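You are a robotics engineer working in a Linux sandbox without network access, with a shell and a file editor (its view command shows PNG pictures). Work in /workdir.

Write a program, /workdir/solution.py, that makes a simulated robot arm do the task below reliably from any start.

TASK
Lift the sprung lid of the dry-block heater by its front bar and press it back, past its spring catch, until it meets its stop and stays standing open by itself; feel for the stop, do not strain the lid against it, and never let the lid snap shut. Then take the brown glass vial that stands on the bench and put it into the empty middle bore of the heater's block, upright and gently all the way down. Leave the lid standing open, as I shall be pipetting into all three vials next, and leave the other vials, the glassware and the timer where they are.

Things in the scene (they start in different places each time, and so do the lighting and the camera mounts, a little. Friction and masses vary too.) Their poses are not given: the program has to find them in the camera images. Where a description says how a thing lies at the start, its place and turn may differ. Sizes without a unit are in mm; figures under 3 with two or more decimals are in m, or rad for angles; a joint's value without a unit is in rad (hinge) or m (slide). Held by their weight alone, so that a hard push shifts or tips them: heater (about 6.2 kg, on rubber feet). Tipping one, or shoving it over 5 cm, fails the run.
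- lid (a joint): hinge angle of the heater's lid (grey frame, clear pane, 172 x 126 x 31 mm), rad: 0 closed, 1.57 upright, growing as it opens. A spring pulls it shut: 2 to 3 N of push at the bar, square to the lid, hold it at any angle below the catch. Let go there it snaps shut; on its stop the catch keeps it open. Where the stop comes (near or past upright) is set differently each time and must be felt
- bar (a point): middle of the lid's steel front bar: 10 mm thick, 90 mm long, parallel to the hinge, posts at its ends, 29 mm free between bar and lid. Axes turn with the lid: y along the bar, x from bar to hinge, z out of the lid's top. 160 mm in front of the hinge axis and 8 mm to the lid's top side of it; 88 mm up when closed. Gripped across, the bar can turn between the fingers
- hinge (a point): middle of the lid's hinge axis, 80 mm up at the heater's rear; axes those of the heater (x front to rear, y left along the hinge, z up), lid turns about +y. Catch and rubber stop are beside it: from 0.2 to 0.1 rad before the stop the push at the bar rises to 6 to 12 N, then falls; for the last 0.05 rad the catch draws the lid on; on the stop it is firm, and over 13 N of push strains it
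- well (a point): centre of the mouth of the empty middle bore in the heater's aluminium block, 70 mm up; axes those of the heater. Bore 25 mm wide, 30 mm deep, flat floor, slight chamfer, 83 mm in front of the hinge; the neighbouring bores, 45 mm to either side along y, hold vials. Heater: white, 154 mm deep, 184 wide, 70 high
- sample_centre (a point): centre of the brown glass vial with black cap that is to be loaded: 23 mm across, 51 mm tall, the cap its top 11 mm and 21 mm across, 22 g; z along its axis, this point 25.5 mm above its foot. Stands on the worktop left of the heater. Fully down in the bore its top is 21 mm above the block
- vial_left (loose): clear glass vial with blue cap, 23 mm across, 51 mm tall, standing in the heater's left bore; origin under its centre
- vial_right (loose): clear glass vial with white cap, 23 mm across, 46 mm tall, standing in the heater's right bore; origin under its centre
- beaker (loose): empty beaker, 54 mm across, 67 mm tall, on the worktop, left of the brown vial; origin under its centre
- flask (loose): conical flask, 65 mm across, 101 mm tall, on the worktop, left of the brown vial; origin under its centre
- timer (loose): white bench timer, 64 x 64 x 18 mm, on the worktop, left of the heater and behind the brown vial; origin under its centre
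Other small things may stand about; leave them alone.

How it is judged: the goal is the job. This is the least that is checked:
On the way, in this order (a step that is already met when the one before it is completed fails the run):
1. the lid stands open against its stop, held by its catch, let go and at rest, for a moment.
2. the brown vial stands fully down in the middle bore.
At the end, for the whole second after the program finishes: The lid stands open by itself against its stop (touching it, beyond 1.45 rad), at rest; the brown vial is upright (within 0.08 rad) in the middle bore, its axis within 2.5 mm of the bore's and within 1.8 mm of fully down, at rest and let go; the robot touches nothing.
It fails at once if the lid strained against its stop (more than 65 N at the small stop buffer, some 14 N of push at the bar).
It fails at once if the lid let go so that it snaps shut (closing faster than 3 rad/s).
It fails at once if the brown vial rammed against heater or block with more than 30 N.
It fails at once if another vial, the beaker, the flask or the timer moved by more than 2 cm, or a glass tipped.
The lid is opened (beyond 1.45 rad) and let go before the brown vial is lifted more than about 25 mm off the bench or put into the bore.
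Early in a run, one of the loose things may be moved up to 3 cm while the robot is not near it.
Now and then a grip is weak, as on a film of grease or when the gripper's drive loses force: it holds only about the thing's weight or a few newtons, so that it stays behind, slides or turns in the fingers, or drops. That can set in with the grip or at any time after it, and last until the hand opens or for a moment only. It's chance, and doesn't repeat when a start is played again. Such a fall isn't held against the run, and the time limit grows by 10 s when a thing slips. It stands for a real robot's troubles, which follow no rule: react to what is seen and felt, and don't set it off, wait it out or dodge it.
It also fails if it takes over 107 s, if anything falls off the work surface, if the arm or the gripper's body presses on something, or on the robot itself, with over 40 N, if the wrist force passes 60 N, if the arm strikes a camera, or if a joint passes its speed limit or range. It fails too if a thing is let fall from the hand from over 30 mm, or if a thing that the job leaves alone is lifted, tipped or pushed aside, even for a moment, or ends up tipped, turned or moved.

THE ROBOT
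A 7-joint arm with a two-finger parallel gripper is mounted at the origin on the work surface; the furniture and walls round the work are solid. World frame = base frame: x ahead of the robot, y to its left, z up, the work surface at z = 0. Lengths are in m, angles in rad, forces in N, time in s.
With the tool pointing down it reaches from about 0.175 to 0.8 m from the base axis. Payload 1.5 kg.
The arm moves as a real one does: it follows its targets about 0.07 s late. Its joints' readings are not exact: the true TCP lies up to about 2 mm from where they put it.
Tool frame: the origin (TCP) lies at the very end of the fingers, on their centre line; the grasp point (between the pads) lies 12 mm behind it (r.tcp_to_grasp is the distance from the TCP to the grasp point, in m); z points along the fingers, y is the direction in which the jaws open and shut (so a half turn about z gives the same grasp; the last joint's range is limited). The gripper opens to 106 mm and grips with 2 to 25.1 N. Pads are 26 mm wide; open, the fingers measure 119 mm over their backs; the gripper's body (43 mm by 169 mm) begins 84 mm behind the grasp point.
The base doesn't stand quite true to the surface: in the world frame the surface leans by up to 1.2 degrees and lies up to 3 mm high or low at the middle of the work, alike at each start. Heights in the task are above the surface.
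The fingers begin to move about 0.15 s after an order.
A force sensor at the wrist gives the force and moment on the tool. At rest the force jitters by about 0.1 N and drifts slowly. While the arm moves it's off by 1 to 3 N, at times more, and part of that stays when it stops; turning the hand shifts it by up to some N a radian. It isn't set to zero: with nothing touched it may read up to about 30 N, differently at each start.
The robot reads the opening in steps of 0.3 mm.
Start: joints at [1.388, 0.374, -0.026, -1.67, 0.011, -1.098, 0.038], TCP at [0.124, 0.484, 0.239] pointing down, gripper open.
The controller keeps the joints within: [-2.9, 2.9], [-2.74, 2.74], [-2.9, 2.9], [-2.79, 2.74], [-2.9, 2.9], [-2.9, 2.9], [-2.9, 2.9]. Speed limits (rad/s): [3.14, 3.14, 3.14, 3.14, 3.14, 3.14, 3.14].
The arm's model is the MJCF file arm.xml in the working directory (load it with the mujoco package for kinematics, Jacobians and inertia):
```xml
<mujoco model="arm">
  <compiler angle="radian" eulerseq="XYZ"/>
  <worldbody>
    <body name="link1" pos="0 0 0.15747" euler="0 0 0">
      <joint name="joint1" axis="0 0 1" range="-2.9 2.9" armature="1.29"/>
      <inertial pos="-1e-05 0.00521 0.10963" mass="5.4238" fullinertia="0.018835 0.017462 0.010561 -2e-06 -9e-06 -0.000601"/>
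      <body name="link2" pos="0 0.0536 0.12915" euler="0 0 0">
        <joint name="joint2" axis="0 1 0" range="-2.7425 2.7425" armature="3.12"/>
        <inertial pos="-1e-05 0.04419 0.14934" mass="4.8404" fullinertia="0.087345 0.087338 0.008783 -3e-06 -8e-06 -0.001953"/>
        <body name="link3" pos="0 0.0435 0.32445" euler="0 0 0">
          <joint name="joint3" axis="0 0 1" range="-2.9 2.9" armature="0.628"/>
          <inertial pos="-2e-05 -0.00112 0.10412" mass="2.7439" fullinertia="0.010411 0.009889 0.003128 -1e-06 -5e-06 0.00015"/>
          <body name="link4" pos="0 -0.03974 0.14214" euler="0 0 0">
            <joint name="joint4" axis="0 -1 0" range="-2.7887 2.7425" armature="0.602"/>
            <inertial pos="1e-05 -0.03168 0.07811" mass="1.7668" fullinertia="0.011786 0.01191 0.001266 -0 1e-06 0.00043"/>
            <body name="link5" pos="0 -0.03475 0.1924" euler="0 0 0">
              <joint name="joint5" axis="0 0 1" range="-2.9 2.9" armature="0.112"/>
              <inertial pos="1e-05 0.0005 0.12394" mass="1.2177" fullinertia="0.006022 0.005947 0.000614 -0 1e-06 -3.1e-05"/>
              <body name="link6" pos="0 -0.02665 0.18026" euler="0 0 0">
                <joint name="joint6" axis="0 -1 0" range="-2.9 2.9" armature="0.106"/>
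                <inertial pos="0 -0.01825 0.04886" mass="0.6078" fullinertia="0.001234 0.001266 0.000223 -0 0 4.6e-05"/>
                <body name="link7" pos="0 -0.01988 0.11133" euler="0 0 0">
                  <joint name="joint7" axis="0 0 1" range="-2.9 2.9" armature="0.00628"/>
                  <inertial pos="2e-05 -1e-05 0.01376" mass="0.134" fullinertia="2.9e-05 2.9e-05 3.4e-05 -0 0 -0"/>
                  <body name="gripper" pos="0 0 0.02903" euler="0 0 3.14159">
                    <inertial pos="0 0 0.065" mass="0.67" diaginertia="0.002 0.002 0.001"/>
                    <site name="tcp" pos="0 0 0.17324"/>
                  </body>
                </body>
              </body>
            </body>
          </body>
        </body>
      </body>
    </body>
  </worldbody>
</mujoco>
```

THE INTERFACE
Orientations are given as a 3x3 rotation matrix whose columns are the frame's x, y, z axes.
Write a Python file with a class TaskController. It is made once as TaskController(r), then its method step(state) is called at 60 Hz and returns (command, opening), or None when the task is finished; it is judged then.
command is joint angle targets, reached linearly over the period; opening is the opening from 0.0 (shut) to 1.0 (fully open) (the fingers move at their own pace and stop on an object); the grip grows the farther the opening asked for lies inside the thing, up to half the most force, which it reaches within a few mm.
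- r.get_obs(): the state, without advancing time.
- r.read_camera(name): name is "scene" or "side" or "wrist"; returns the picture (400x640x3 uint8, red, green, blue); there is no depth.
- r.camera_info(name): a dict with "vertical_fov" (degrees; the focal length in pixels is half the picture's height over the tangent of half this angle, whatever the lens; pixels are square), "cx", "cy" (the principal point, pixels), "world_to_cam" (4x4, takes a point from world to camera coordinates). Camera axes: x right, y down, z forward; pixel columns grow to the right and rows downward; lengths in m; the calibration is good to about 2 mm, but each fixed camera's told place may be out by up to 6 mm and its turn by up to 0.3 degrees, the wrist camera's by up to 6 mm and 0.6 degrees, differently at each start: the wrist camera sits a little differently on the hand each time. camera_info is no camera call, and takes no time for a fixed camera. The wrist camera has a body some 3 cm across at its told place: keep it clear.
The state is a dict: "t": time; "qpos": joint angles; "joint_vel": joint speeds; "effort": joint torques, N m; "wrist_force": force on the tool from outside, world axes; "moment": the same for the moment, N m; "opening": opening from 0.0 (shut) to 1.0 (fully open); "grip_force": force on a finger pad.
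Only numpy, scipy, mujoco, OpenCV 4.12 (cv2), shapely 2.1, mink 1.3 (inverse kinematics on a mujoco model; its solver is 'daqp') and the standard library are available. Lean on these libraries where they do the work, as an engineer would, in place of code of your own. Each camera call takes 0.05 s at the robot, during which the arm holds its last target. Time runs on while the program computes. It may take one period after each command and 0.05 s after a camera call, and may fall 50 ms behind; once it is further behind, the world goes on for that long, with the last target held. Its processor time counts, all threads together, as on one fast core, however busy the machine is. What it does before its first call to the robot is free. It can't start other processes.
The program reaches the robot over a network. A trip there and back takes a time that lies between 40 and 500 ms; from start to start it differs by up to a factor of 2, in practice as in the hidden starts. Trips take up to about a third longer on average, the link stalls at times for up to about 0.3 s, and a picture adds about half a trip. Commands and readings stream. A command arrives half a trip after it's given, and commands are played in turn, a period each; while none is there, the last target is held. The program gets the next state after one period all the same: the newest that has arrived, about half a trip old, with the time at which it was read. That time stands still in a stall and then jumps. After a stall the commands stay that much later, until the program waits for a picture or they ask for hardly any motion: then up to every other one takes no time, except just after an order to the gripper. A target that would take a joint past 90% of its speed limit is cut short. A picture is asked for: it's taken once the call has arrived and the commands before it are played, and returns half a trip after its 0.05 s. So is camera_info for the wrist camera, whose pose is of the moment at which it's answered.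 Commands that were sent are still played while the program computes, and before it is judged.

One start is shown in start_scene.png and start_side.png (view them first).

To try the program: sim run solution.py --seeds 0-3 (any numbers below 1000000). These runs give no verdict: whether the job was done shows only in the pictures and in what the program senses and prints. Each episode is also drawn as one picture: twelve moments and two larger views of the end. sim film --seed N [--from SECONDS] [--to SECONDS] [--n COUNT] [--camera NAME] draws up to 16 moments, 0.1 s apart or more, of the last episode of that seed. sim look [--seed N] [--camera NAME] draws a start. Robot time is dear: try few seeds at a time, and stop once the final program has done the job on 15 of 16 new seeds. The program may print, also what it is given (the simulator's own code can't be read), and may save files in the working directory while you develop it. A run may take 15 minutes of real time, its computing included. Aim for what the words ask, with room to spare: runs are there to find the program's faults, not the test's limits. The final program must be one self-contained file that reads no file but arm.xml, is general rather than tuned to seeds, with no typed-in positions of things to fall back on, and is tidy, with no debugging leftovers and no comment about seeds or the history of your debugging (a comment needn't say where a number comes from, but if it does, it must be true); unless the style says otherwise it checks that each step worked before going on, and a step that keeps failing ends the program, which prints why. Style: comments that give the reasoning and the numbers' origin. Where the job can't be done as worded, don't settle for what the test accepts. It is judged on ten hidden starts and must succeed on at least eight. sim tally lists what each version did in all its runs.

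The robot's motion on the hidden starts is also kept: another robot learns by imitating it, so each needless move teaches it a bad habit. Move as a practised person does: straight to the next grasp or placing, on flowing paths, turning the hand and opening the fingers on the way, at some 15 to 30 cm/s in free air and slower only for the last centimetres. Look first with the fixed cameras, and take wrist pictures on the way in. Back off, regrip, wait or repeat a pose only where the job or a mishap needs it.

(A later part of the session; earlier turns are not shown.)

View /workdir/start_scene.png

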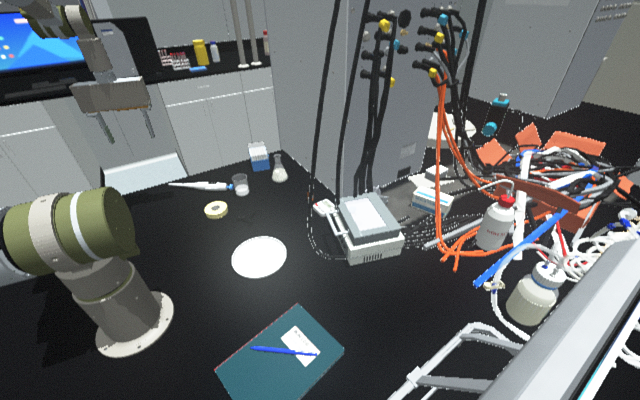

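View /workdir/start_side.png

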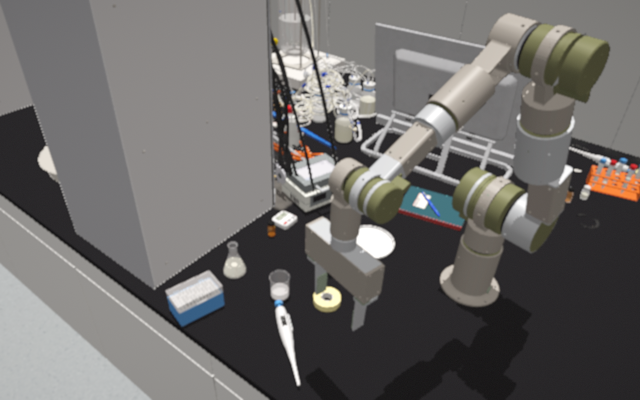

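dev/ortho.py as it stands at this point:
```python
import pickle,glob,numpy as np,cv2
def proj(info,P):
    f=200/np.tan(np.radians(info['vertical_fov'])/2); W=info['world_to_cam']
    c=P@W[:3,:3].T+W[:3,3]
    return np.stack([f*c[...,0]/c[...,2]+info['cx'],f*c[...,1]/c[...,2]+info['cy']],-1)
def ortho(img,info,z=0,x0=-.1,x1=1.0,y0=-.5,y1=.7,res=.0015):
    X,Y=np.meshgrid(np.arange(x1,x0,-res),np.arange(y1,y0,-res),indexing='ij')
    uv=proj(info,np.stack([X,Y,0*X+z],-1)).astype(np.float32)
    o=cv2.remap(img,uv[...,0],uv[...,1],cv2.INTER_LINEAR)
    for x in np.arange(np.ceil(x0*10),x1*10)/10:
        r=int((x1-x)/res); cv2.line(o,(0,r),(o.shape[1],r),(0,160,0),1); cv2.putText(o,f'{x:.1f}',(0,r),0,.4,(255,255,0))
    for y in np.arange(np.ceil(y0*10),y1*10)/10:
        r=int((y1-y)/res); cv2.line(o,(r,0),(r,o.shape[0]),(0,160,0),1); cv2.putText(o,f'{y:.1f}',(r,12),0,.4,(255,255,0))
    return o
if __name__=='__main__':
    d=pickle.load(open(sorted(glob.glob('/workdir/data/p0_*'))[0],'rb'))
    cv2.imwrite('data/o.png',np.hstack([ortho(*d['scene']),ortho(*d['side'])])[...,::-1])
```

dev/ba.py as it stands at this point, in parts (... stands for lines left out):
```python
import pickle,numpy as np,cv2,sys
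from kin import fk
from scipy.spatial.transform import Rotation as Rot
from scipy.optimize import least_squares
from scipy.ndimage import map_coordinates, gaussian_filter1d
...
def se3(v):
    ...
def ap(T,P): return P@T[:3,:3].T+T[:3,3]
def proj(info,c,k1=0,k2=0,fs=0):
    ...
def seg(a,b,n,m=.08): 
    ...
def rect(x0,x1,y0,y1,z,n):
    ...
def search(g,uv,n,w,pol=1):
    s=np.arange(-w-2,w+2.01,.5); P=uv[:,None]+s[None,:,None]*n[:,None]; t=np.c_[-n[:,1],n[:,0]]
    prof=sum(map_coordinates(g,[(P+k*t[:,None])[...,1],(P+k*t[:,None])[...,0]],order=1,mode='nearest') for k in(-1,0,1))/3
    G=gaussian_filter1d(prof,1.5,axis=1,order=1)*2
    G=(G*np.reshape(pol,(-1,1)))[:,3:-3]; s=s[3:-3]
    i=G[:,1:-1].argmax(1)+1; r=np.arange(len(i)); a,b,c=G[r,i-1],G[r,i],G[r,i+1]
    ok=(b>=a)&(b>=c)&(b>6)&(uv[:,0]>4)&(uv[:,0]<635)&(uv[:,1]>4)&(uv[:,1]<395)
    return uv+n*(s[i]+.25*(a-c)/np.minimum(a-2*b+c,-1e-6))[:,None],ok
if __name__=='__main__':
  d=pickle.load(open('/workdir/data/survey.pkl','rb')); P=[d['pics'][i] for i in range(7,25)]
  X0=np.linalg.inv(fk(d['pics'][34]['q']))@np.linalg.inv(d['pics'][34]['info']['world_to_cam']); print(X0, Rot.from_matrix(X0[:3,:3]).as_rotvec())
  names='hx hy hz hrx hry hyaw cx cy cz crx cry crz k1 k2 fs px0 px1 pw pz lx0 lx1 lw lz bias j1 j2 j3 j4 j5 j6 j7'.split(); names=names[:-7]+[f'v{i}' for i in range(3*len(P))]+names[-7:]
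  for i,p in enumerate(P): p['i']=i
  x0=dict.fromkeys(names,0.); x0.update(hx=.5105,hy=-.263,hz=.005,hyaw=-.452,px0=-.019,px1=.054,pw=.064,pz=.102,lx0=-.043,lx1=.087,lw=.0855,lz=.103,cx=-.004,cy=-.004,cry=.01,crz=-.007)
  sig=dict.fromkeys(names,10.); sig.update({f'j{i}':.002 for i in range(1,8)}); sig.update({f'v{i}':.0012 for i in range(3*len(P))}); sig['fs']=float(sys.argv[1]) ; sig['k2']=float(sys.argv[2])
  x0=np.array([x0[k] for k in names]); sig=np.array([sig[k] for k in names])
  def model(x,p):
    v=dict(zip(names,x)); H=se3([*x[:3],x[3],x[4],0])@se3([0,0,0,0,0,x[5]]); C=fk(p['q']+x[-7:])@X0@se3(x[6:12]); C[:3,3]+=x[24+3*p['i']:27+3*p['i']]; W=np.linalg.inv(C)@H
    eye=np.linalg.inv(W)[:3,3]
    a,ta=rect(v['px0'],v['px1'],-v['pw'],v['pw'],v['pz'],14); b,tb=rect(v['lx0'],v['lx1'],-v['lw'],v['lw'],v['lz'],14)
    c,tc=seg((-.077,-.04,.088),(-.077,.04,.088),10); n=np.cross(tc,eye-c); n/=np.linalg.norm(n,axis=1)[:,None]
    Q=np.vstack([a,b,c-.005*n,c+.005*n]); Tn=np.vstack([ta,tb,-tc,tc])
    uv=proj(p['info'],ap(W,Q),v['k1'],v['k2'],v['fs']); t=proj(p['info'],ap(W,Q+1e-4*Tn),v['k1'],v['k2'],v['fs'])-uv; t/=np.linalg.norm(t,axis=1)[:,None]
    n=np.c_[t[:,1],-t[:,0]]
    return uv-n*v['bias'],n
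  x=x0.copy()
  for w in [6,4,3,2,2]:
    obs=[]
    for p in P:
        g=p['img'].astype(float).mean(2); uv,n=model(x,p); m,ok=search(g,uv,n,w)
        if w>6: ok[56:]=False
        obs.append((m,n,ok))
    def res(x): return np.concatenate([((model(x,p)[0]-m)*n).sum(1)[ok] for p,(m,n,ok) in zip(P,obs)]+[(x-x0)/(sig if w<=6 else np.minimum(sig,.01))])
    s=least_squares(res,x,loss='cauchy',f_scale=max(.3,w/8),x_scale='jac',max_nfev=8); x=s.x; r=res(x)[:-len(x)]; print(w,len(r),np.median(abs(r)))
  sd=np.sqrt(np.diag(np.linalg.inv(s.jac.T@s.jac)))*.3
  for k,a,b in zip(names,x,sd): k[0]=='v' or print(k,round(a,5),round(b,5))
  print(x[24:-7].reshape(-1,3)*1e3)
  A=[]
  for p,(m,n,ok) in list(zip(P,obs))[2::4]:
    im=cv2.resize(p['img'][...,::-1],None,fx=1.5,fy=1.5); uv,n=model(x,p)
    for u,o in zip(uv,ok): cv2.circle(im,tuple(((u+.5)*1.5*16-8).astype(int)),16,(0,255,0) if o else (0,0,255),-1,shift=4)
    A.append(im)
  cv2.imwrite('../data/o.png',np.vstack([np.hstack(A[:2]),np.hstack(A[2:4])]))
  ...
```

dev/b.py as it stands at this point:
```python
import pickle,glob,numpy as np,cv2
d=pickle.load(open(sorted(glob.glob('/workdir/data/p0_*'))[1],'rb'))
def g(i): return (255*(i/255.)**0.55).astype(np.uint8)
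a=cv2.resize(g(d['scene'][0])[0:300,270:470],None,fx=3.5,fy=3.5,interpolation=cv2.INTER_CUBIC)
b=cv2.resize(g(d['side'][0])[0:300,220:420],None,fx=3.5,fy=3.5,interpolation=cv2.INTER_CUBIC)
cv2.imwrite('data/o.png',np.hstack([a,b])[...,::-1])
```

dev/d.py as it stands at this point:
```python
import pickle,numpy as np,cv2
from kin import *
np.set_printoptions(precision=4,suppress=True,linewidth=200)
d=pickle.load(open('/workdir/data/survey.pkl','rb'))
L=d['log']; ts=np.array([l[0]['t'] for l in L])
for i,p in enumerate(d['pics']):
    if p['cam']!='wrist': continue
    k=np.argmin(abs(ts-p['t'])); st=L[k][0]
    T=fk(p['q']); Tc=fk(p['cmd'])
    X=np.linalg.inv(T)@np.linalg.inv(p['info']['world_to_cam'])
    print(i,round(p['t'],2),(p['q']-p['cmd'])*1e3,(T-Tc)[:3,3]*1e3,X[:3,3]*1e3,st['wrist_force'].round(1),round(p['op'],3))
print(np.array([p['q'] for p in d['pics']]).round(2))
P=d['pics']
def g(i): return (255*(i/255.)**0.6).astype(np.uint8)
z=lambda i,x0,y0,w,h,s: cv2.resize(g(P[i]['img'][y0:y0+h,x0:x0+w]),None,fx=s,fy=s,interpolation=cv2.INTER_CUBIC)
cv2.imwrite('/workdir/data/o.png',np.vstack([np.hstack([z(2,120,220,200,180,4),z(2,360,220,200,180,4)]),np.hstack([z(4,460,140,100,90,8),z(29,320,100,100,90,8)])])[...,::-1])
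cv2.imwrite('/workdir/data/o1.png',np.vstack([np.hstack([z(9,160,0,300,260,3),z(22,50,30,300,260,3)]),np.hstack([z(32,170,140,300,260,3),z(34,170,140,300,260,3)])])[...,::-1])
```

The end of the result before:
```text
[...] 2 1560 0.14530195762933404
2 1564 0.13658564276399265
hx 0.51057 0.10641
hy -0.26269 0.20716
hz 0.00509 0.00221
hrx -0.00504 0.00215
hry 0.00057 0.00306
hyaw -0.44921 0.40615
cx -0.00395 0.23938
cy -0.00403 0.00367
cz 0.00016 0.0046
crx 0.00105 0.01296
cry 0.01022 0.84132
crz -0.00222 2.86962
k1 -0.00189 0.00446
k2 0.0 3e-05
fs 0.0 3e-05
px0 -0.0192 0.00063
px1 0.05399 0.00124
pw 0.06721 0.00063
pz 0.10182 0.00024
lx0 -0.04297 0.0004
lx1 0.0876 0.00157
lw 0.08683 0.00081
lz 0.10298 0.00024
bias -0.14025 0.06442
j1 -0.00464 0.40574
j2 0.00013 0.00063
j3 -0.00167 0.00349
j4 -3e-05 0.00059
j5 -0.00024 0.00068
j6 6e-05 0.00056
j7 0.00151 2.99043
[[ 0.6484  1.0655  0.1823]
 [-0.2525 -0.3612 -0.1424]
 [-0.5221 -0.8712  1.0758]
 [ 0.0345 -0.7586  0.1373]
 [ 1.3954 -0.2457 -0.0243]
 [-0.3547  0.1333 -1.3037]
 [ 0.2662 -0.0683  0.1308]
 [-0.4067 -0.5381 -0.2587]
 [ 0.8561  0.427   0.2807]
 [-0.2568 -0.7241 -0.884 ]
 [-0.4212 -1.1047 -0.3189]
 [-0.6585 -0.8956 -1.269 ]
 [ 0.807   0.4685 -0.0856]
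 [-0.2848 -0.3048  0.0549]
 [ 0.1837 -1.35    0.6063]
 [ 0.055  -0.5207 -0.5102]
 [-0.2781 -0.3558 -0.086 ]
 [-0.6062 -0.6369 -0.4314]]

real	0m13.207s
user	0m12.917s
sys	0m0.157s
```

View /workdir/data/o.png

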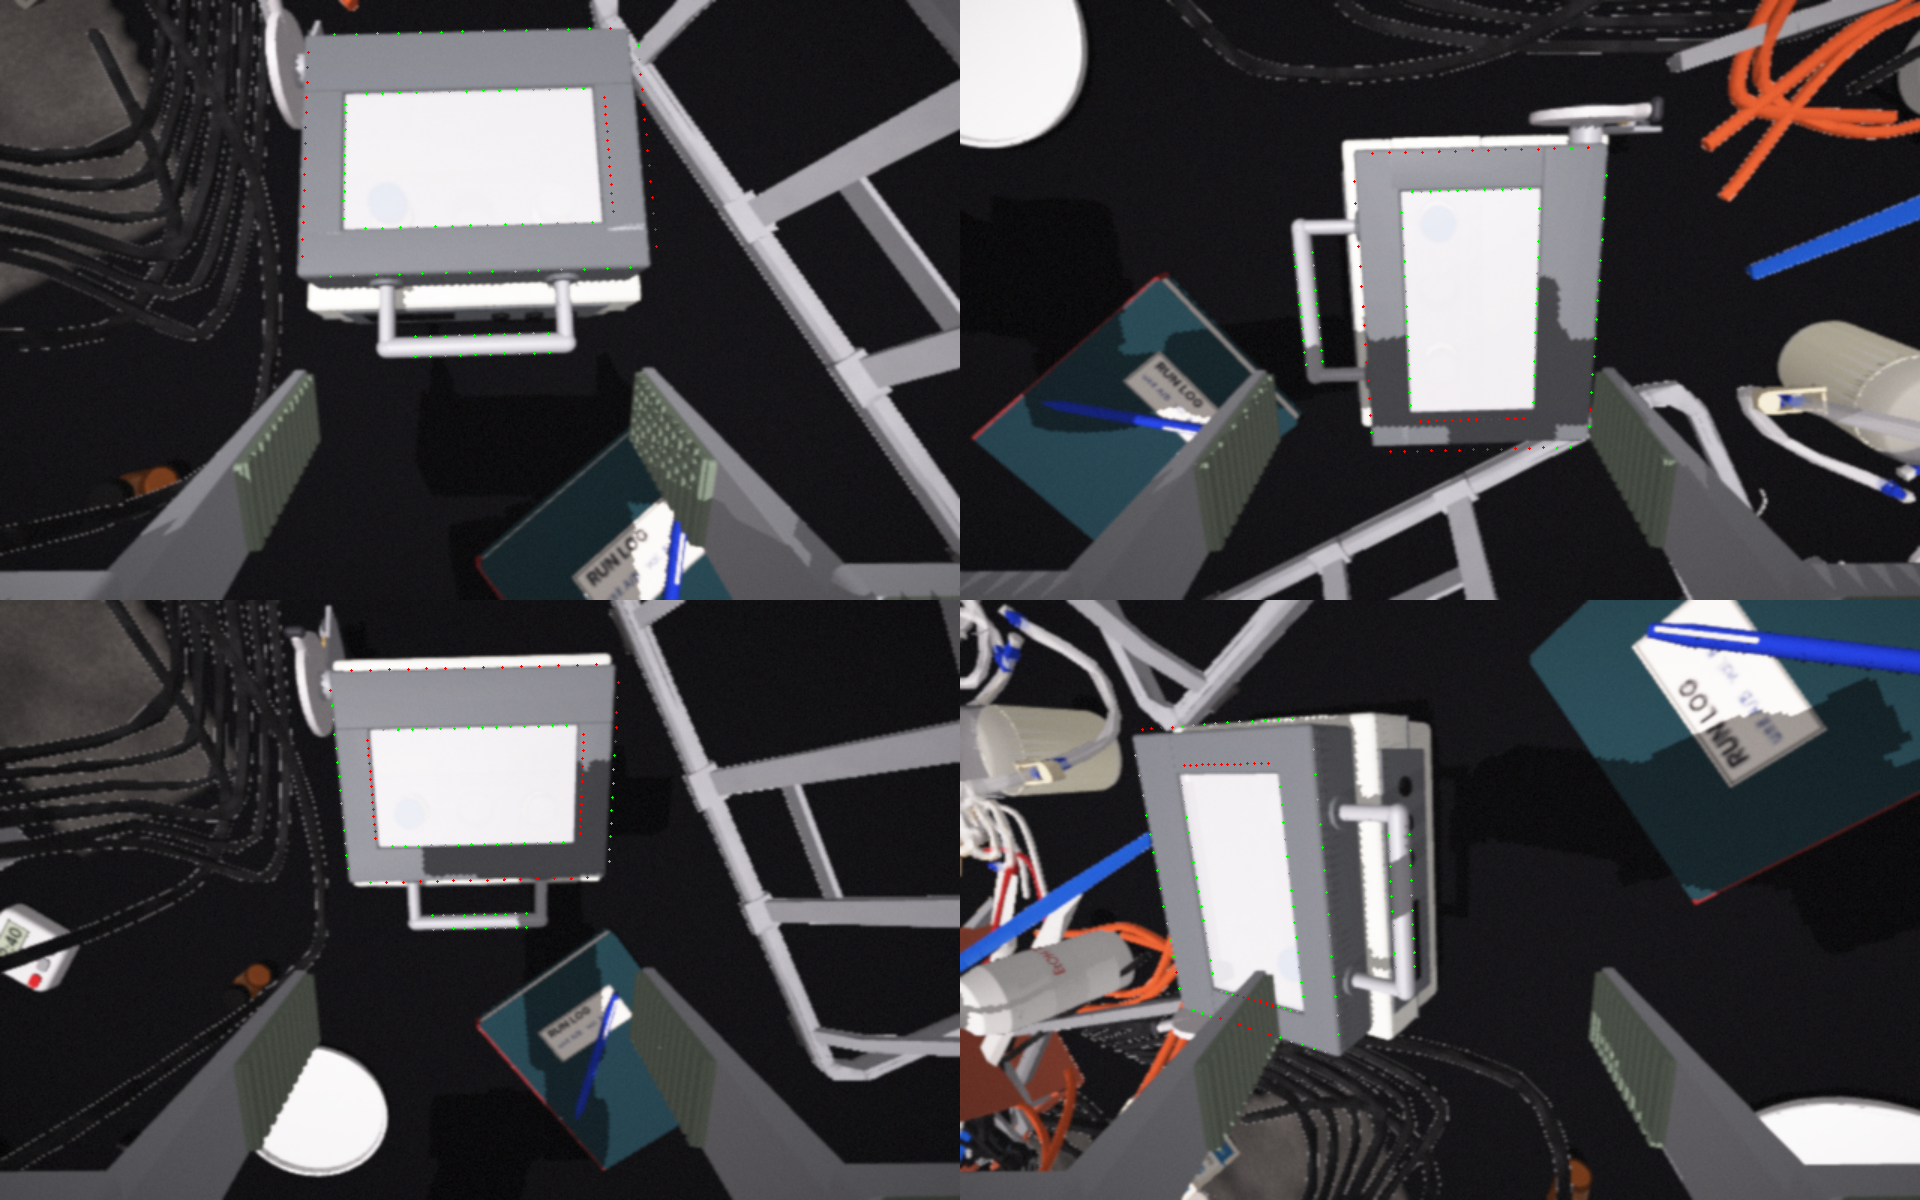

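```bash
cd /workdir/dev; export OMP_NUM_THREADS=1 OPENBLAS_NUM_THREADS=1; python - <<'E'
s=open('ba.py').read()
s=s.replace("[6,4,3,2,2]","[14,10,6,4,3,2,2,2]")
s=s.replace("def res(x): return np.concatenate([((model(x,p)[0]-m)*n).sum(1)[ok] for","sc=max(.3,w/8); rob=lambda r: np.sign(r)*sc*np.sqrt(np.log1p((r/sc)**2))\n    def res(x): return np.concatenate([rob(((model(x,p)[0]-m)*n).sum(1)[ok]) for")
s=s.replace("loss='cauchy',f_scale=max(.3,w/8),","").replace("np.minimum(sig,.01))","np.where((np.arange(len(x))>=12)&(np.arange(len(x))<24),1e-5,sig))")
open('ba.py','w').write(s)
E
(python ba.py 0.02 0.05 > /tmp/b2; python ba.py 0.0001 0.0001 >/tmp/b1 ); paste /tmp/b1 /tmp/b2 | expand -t 40
```

View /workdir/data/o.png

```text
[[-0.0013 -0.9595 -0.2818  0.0762]      [[-0.0013 -0.9595 -0.2818  0.0762]
 [ 1.     -0.0012 -0.0006  0.0028]       [ 1.     -0.0012 -0.0006  0.0028]
 [ 0.0003 -0.2818  0.9595 -0.1525]       [ 0.0003 -0.2818  0.9595 -0.1525]
 [ 0.      0.      0.      1.    ]] [-0.2239 -0.2247  1.5604]                    [ 0.      0.      0.      1.    ]] [-0.2239 -0.2247  1.5604]
14 974 0.09909928658372161              14 974 0.09909928658372161
10 980 0.08621878875821515              10 980 0.08621878875821515
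6 2117 0.1421235324650134               6 2117 0.14162829710109404
4 2106 0.12501099039389507              4 2106 0.12601887508737109
3 2080 0.11836145433598388              3 2076 0.11861400136238014
2 2032 0.10776182402339674              2 2031 0.1085962342859762
2 2027 0.10748344382173126              2 2027 0.10835160208415383
2 2027 0.10769801810996892              2 2026 0.1081056728933035
hx 0.5147 0.00052                       hx 0.51487 0.00052
hy -0.25693 0.00049                     hy -0.25702 0.00049
hz 0.0055 0.00072                       hz 0.00502 0.00075
hrx -0.00715 0.00077                    hrx -0.00711 0.00078
hry -0.00142 0.00106                    hry -0.00115 0.00114
hyaw -0.44229 0.00163                   hyaw -0.44197 0.00164
cx -0.00429 0.00017                     cx -0.00432 0.00018
cy -0.00331 0.00027                     cy -0.00362 0.0003
cz -0.00011 0.00134                     cz -0.00023 0.00135
crx 0.00332 0.00058                     crx 0.00259 0.00067
cry 0.01019 0.00055                     cry 0.01028 0.00055
crz -0.00194 0.0016                     crz -0.00223 0.00161
k1 -0.00328 0.00225                     k1 -0.01001 0.0042
k2 0.0 3e-05                            k2 0.00823 0.00545
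fs 0.0 3e-05                            fs 0.00655 0.00281
px0 -0.01908 0.00018                    px0 -0.01933 0.00021
px1 0.05428 0.00035                     px1 0.05382 0.0004
pw 0.06416 0.00017                      pw 0.06395 0.00019
pz 0.10169 0.00012                      pz 0.10166 0.00013
lx0 -0.04288 0.00012                    lx0 -0.04304 0.00013
lx1 0.08796 0.00045                     lx1 0.08739 0.00051
lw 0.08572 0.00023                      lw 0.08544 0.00025
lz 0.10291 0.00012                      lz 0.10287 0.00012
bias -0.13315 0.02495                   bias -0.1563 0.02675
j1 -0.0 0.0006                          j1 -0.0 0.0006
j2 0.00012 0.00058                      j2 9e-05 0.00058
j3 0.00025 0.00057                      j3 0.00023 0.00057
j4 0.00069 0.0005                       j4 0.00071 0.0005
j5 1e-05 0.00034                        j5 3e-05 0.00034
j6 0.00156 0.0004                       j6 0.0015 0.0004
j7 0.0 0.0006                           j7 0.0 0.0006
[[-0.0584  0.1595 -0.1995]              [[-0.0199  0.1376 -0.1411]
 [-0.043   0.0849  0.2967]               [-0.1412  0.1422  0.2776]
 [-0.6102 -1.2409  0.3742]               [-0.6719 -1.207   0.3331]
 [ 0.3616 -0.5867 -0.1123]               [ 0.3529 -0.5761 -0.1772]
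 [ 3.3836  3.4393 -0.7392]               [ 3.361   3.4895 -0.739 ]
 [-0.2615 -0.1858 -0.1271]               [-0.2285 -0.1326 -0.0685]
 [ 0.502  -0.0056  0.7202]               [ 0.457   0.0436  0.7449]
 [-0.3181 -0.3291 -0.1292]               [-0.3377 -0.3703 -0.149 ]
 [ 0.42   -0.4204  0.375 ]               [ 0.4086 -0.4669  0.4139]
 [ 0.039  -0.2527 -0.5356]               [ 0.0542 -0.257  -0.5581]
 [-0.122   0.4756 -0.1821]               [ 0.0745  0.3712 -0.1955]
 [-0.3452  0.4597 -0.3281]               [-0.3532  0.4034 -0.2664]
 [ 0.1163  0.1986  0.7229]               [ 0.0594  0.2031  0.738 ]
 [-1.0099 -0.3912 -0.0917]               [-0.979  -0.369  -0.1212]
 [ 0.1682 -0.3065  0.1979]               [ 0.1958 -0.3205  0.2128]
 [-0.6188 -0.5853 -0.9276]               [-0.5275 -0.6082 -0.9929]
 [-1.1242 -1.1887  0.4561]               [-1.1316 -1.2033  0.4306]
 [-0.4772  0.6734  0.2305]]              [-0.5707  0.7183  0.2591]]
```

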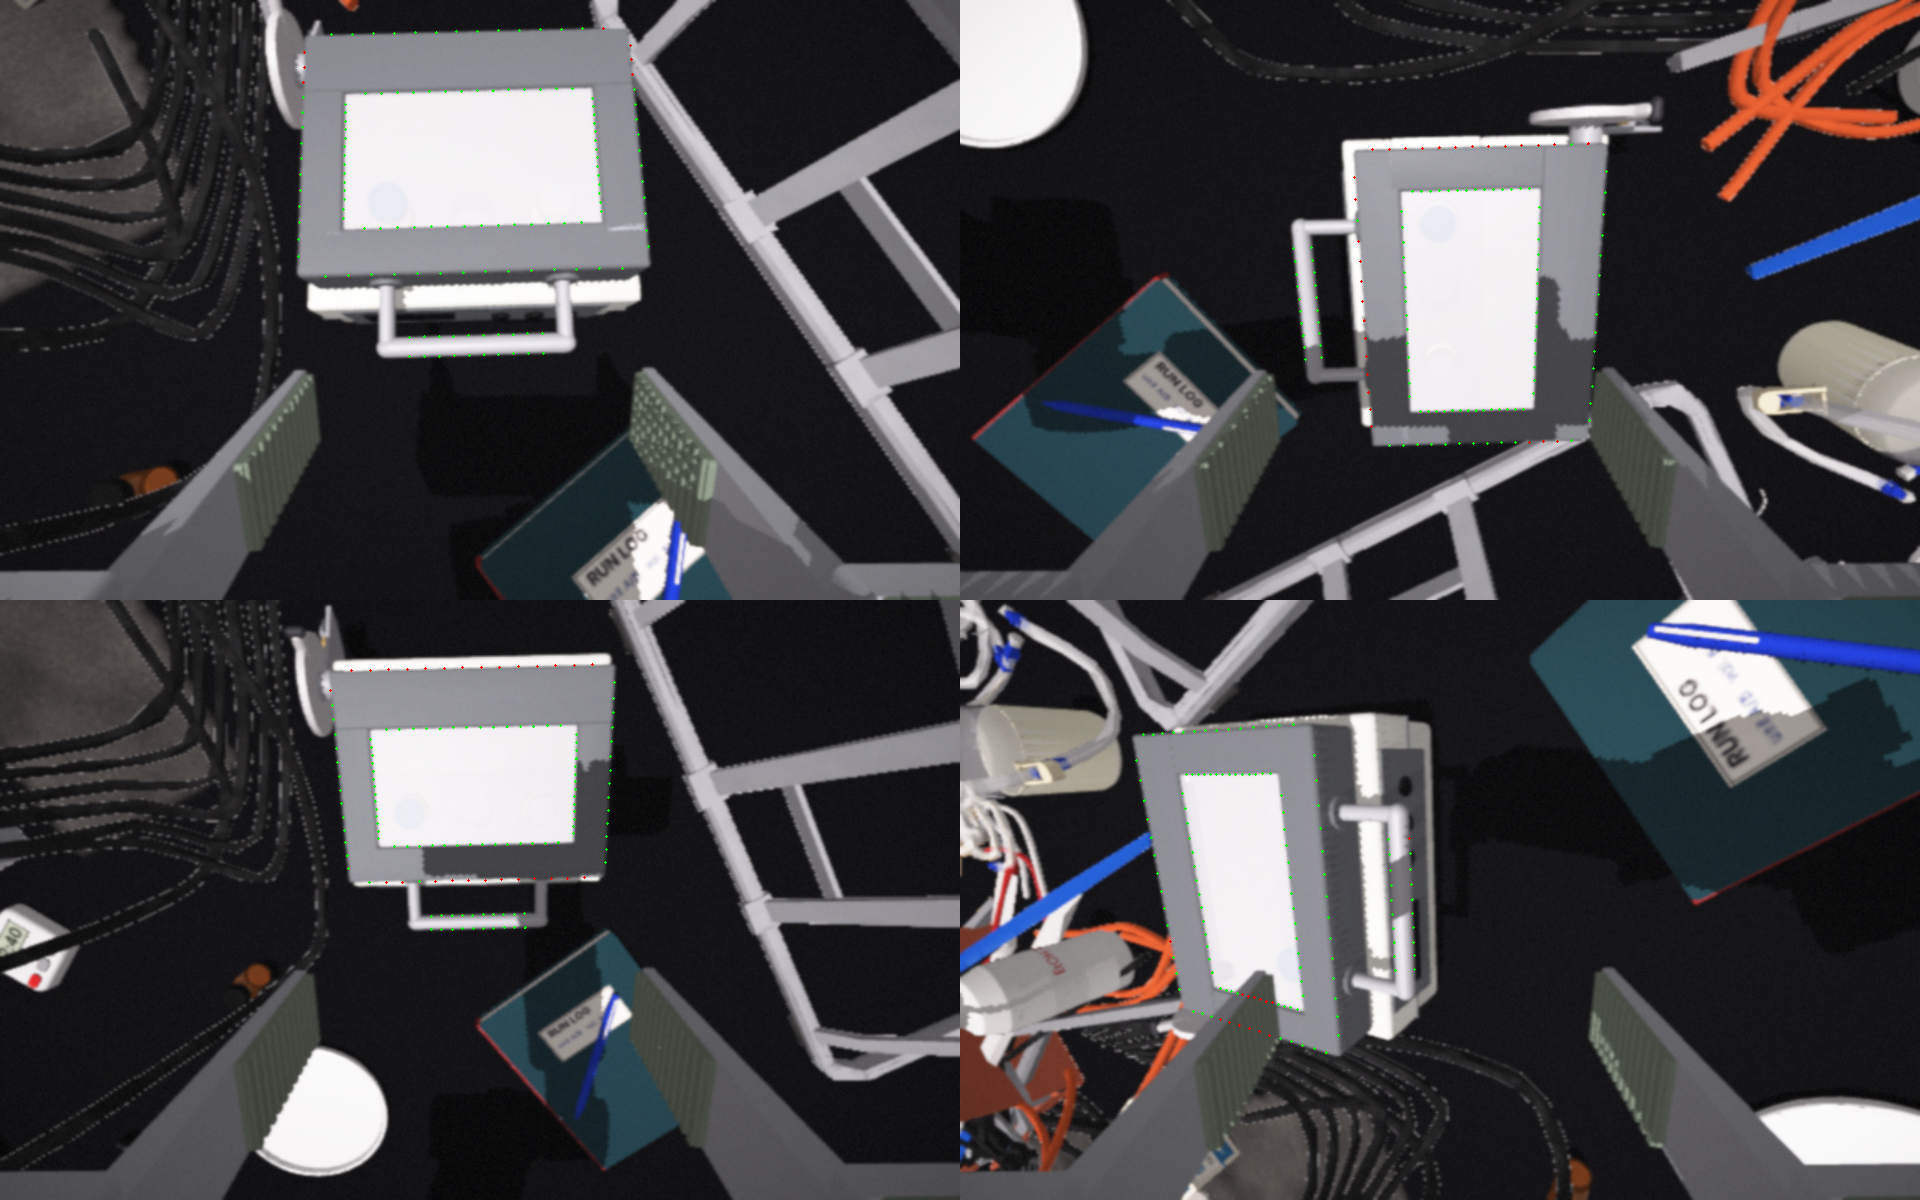

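```bash
cd /workdir/dev; export OMP_NUM_THREADS=1 OPENBLAS_NUM_THREADS=1; cat > fing.py <<'E'
from ba import *
import glob
d=pickle.load(open('/workdir/data/survey.pkl','rb')); v=pickle.load(open('../data/ba.pkl','rb'))
X0=np.linalg.inv(fk(d['pics'][34]['q']))@np.linalg.inv(d['pics'][34]['info']['world_to_cam'])
info=d['pics'][2]['info']; m0=np.array([v[k] for k in 'cx cy cz crx cry crz'.split()]); X=X0@se3(m0); print(X)
f=200/np.tan(np.radians(info['vertical_fov'])/2)
def bp(u,vv,ax,val):
    r=X[:3,:3]@[(u-info['cx'])/f,(vv-info['cy'])/f,1]; return (X[:3,3]+r*(val-X[ax,3])/r[ax])*1e3
Lp=lambda u,vv:(120+(u+.5)/4-.5,220+(vv+.5)/4-.5); Rp=lambda u,vv:(360+(u-800+.5)/4-.5,220+(vv+.5)/4-.5)
for n,a,b in [('tip out',(307,106),(1100,99)),('tip in',(333,106),(1076,99)),('pad near',(357,118),(1054,113)),('pad far',(376,297),(1037,293))]:
    print(n,bp(*Lp(*a),2,0),bp(*Rp(*b),2,0))
for n,a,b in [('pad near',(357,118),(1054,113)),('pad far',(376,297),(1037,293)),('pad base far',(220,586),(1198,575))]:
    print(n,bp(*Lp(*a),1,-.053),bp(*Rp(*b),1,.053))
for n,a,b in [('outer',(0,432),(1600,607)),('outer2',(150,272),(1400,403))]: print(n,bp(*Lp(*a),0,.0135),bp(*Rp(*b),0,.0135))
for n,a,b in [('far',(186,590),(1232,582)),('far2',(115,718),(1305,708))]: print(n,bp(*Lp(*a),0,-.013),bp(*Rp(*b),0,-.013))
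E
python fing.py; cd ..; (for s in $(seq 15 44); do sim look --seed $s; sim look --seed $s --camera side; done) | tail -2; sim tally
```

```text
[[ 0.0034 -0.9604 -0.2786  0.0794]
 [ 1.      0.0008  0.0096 -0.0015]
 [-0.009  -0.2787  0.9603 -0.1517]
 [ 0.      0.      0.      1.    ]]
tip out [ 12.3362 -59.7429   0.    ] [13.2153 58.7388  0.    ]
tip in [ 12.3344 -56.5298  -0.    ] [13.2169 55.7369  0.    ]
pad near [ 10.7153 -53.7044   0.    ] [11.3243 53.1626  0.    ]
pad far [-14.514  -53.4566   0.    ] [-14.153   53.3141   0.    ]
pad near [ 11.6426 -53.      -2.0465] [11.527  53.     -0.4512]
pad far [-13.6884 -53.      -1.3329] [-13.6167  53.      -0.8692]
pad base far [-13.357  -53.     -50.7496] [-13.1505  53.     -50.1716]
outer [ 13.5    -61.3586 -64.1616] [ 13.5     62.2469 -82.2862]
outer2 [ 13.5    -60.4271 -40.8519] [ 13.5     61.3328 -61.1052]
far [-13.     -55.7225 -51.6076] [-13.      55.7102 -51.2193]
far2 [-13.     -55.6116 -65.3858] [-13.      55.5739 -65.0595]
picture: /workdir/pics/look_87.png
picture: /workdir/pics/look_88.png
version 1, dev/probe0.py: 2 runs, on seeds 0-1; peak wrist force 1 N, highest fall 0 mm, largest shift of a thing to be left alone 1 mm
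version 2, dev/survey.py: 1 runs, on seeds 0; peak wrist force 10 N, highest fall 0 mm, largest shift of a thing to be left alone 0 mm
The program as it stands hasn't run.
```

```bash
cd /workdir/dev; export OMP_NUM_THREADS=1 OPENBLAS_NUM_THREADS=1; cat > fing2.py <<'E'
from ba import *
import glob
d=pickle.load(open('/workdir/data/survey.pkl','rb')); v=pickle.load(open('../data/ba.pkl','rb'))
X0=np.linalg.inv(fk(d['pics'][34]['q']))@np.linalg.inv(d['pics'][34]['info']['world_to_cam'])
info=d['pics'][2]['info']; m0=np.array([v[k] for k in 'cx cy cz crx cry crz'.split()])
G=dict(xf=.0136,yo=.0062,so=.035,xo=0.,xp=.0125,zp=-.001,yd=.0003,zb=-.0505,yf=.0027,xc=.012,zc=-.0755)
GS=dict(xf=.002,yo=.001,so=.05,xo=.002,xp=.001,zp=.001,yd=.0004,zb=.002,yf=.001,xc=.005,zc=.003)
r=(X0@se3(m0)); f=200/np.tan(np.radians(info['vertical_fov'])/2); ray=r[:3,:3]@[0,(379-info['cy'])/f,1]; print(r[:3,3]+ray*(-.0755-r[2,3])/ray[2]); G['xc']=(r[:3,3]+ray*(-.0755-r[2,3])/ray[2])[0]
def edges(g,h):
    L=[((g['xf'],h+g['yo'],0),(g['xf']+g['xo'],h+g['yo']+.07*g['so'],-.07),20),
       ((g['xf'],h+.0033,0),(g['xf'],h+.0057,0),4),
       ((-g['xp'],h,g['zp']),(g['xp'],h,g['zp']),10),
       ((-g['xp'],h+g['yd'],-.048),(-g['xp'],h+g['yd'],-.003),20),
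       ((-g['xp'],h+.0025,g['zb']),(-g['xp'],h+.0005,g['zb']),3),
       ((-g['xf'],h+g['yf'],-.066),(-g['xf'],h+g['yf'],-.053),6),
       ((g['xc'],h+.016,g['zc']),(g['xc'],h+.03,g['zc']),10)]
    S=[seg(*l) for l in L]; P=np.vstack([a for a,b in S]); T=np.vstack([b for a,b in S])
    return np.vstack([P,P*[1,-1,1]]),np.vstack([T,-T*[1,-1,1]])
def model(m,g,h):
    W=np.linalg.inv(X0@se3(m)); Q,T=edges(g,h); uv=proj(info,ap(W,Q)); t=proj(info,ap(W,Q+1e-4*T))-uv; t/=np.linalg.norm(t,axis=1)[:,None]
    return uv,np.c_[-t[:,1],t[:,0]]
pics=[(d['pics'][i]['img'],d['pics'][i]['op']*.053,0) for i in (2,3,28,29,30,31)]+[(pickle.load(open(sorted(glob.glob('../data/p0_*'))[1],'rb'))['wrist'][0],.053,1)]
K=list(G); x0=np.r_[[G[k] for k in K],m0,np.zeros(6)]; sig=np.r_[[GS[k] for k in K],.0004,.0006,.0015,.001,.001,.002,[.004]*3,[.006]*3]
x=x0.copy(); nk=len(K)
M=lambda x,p: model(x[nk+6*p[2]:nk+6+6*p[2]],dict(zip(K,x)),p[1])
for w in [25,14,8,4,3,2,2]:
    obs=[]
    for p in pics:
        uv,n=M(x,p); m,ok=search(p[0].astype(float).mean(2),uv,n,w if p[2] else min(w,4)); obs.append((m,n,ok))
    sc=max(.3,w/8); rob=lambda r: np.sign(r)*sc*np.sqrt(np.log1p((r/sc)**2))
    res=lambda x: np.concatenate([rob(((M(x,p)[0]-m)*n).sum(1)[ok]) for p,(m,n,ok) in zip(pics,obs)]+[(x-x0)/sig])
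    s=least_squares(res,x,x_scale=sig,max_nfev=12); x=s.x; r=res(x)[:-len(x)]; print(w,len(r),np.median(abs(r)))
print({k:round(a*1e3,2) for k,a in zip(K,x)}); print(m0*1e3,x[nk:nk+6]*1e3,x[nk+6:]*1e3)
A=[]
for p,(m,n,ok) in [list(zip(pics,obs))[i] for i in (0,4,6)]:
    im=cv2.resize(p[0][230:,:,::-1],None,fx=3,fy=3); uv,n=M(x,p)
    for u,o in zip(uv-[0,230],ok): cv2.circle(im,tuple(((u+.5)*3*16-8).astype(int)),24,(0,255,0) if o else (0,0,255),-1,shift=4)
    A.append(im)
cv2.imwrite('../data/o.png',np.vstack(A))
E
python fing2.py
cat > dist.py <<'E'
import pickle,glob,numpy as np,cv2
from ortho import *
d=pickle.load(open(sorted(glob.glob('/workdir/data/p0_*'))[0],'rb'))
# approximate camera pose for the still pictures: register to seed 0 by a homography
sift=cv2.SIFT_create(); out={}
for c,off in (('scene',0),('side',1)):
    k0,f0=sift.detectAndCompute(d[c][0],None)
    for s in range(3,45):
        im=cv2.imread(f'/workdir/pics/look_{5+2*(s-3)+off}.png')[...,::-1].copy(); k,f=sift.detectAndCompute(im,None)
        m=[a for a,b in cv2.BFMatcher().knnMatch(f,f0,k=2) if a.distance<.75*b.distance]
        a=np.array([k[x.queryIdx].pt for x in m]); b=np.array([k0[x.trainIdx].pt for x in m]); sel=b[:,1]>140
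        info=d[c][1]; F=200/np.tan(np.radians(info['vertical_fov'])/2); K=np.array([[F,0,info['cx']],[0,F,info['cy']],[0,0,1]]); C=np.linalg.inv(info['world_to_cam'])
        rays=np.c_[(b-[info['cx'],info['cy']])/F,np.ones(len(b))]@C[:3,:3].T; P=C[:3,3]+rays*((.02-C[2,3])/rays[:,2])[:,None]
        W=info['world_to_cam']
        ok,rv,tv,inl=cv2.solvePnPRansac(P[sel],a[sel],K,None,cv2.Rodrigues(W[:3,:3])[0],W[:3,3:].copy(),True,300,1.5)
        W=np.eye(4); W[:3,:3]=cv2.Rodrigues(rv)[0]; W[:3,3]=tv.ravel()
        out[s,c]=(im,dict(info,world_to_cam=W))
pickle.dump(out,open('/workdir/data/looks.pkl','wb'))
A=[ortho(*out[s,'scene'],z=.02,x0=.28,x1=.74,y0=-.42,y1=.48,res=.0028) for s in range(3,45)]
cv2.imwrite('/workdir/data/o1.png',np.vstack([np.hstack(A[i:i+6]) for i in range(0,42,6)])[...,::-1])
E
python dist.py
```

View /workdir/data/o.png

View /workdir/data/o1.png

```text
[ 0.0047 -0.0006 -0.0755]
25 871 0.1648412134912841
14 851 0.13004340120051444
8 862 0.12588771744467228
4 860 0.11800402105169663
3 851 0.11653247678802084
2 845 0.1133920823576655
2 846 0.11371925624446659
{'xf': np.float64(12.92), 'yo': np.float64(6.23), 'so': np.float64(49.0), 'xo': np.float64(-0.4), 'xp': np.float64(12.97), 'zp': np.float64(-1.23), 'yd': np.float64(0.18), 'zb': np.float64(-50.94), 'yf': np.float64(2.74), 'xc': np.float64(6.1), 'zc': np.float64(-76.04)}
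[-4.2945 -3.3061 -0.1082  3.3212 10.194  -1.9387] [-3.8588 -3.4768  0.1456  3.2276 10.2605  2.5779] [ 3.2166 -2.109  -0.8462  5.2251  2.9102  2.3023]
```

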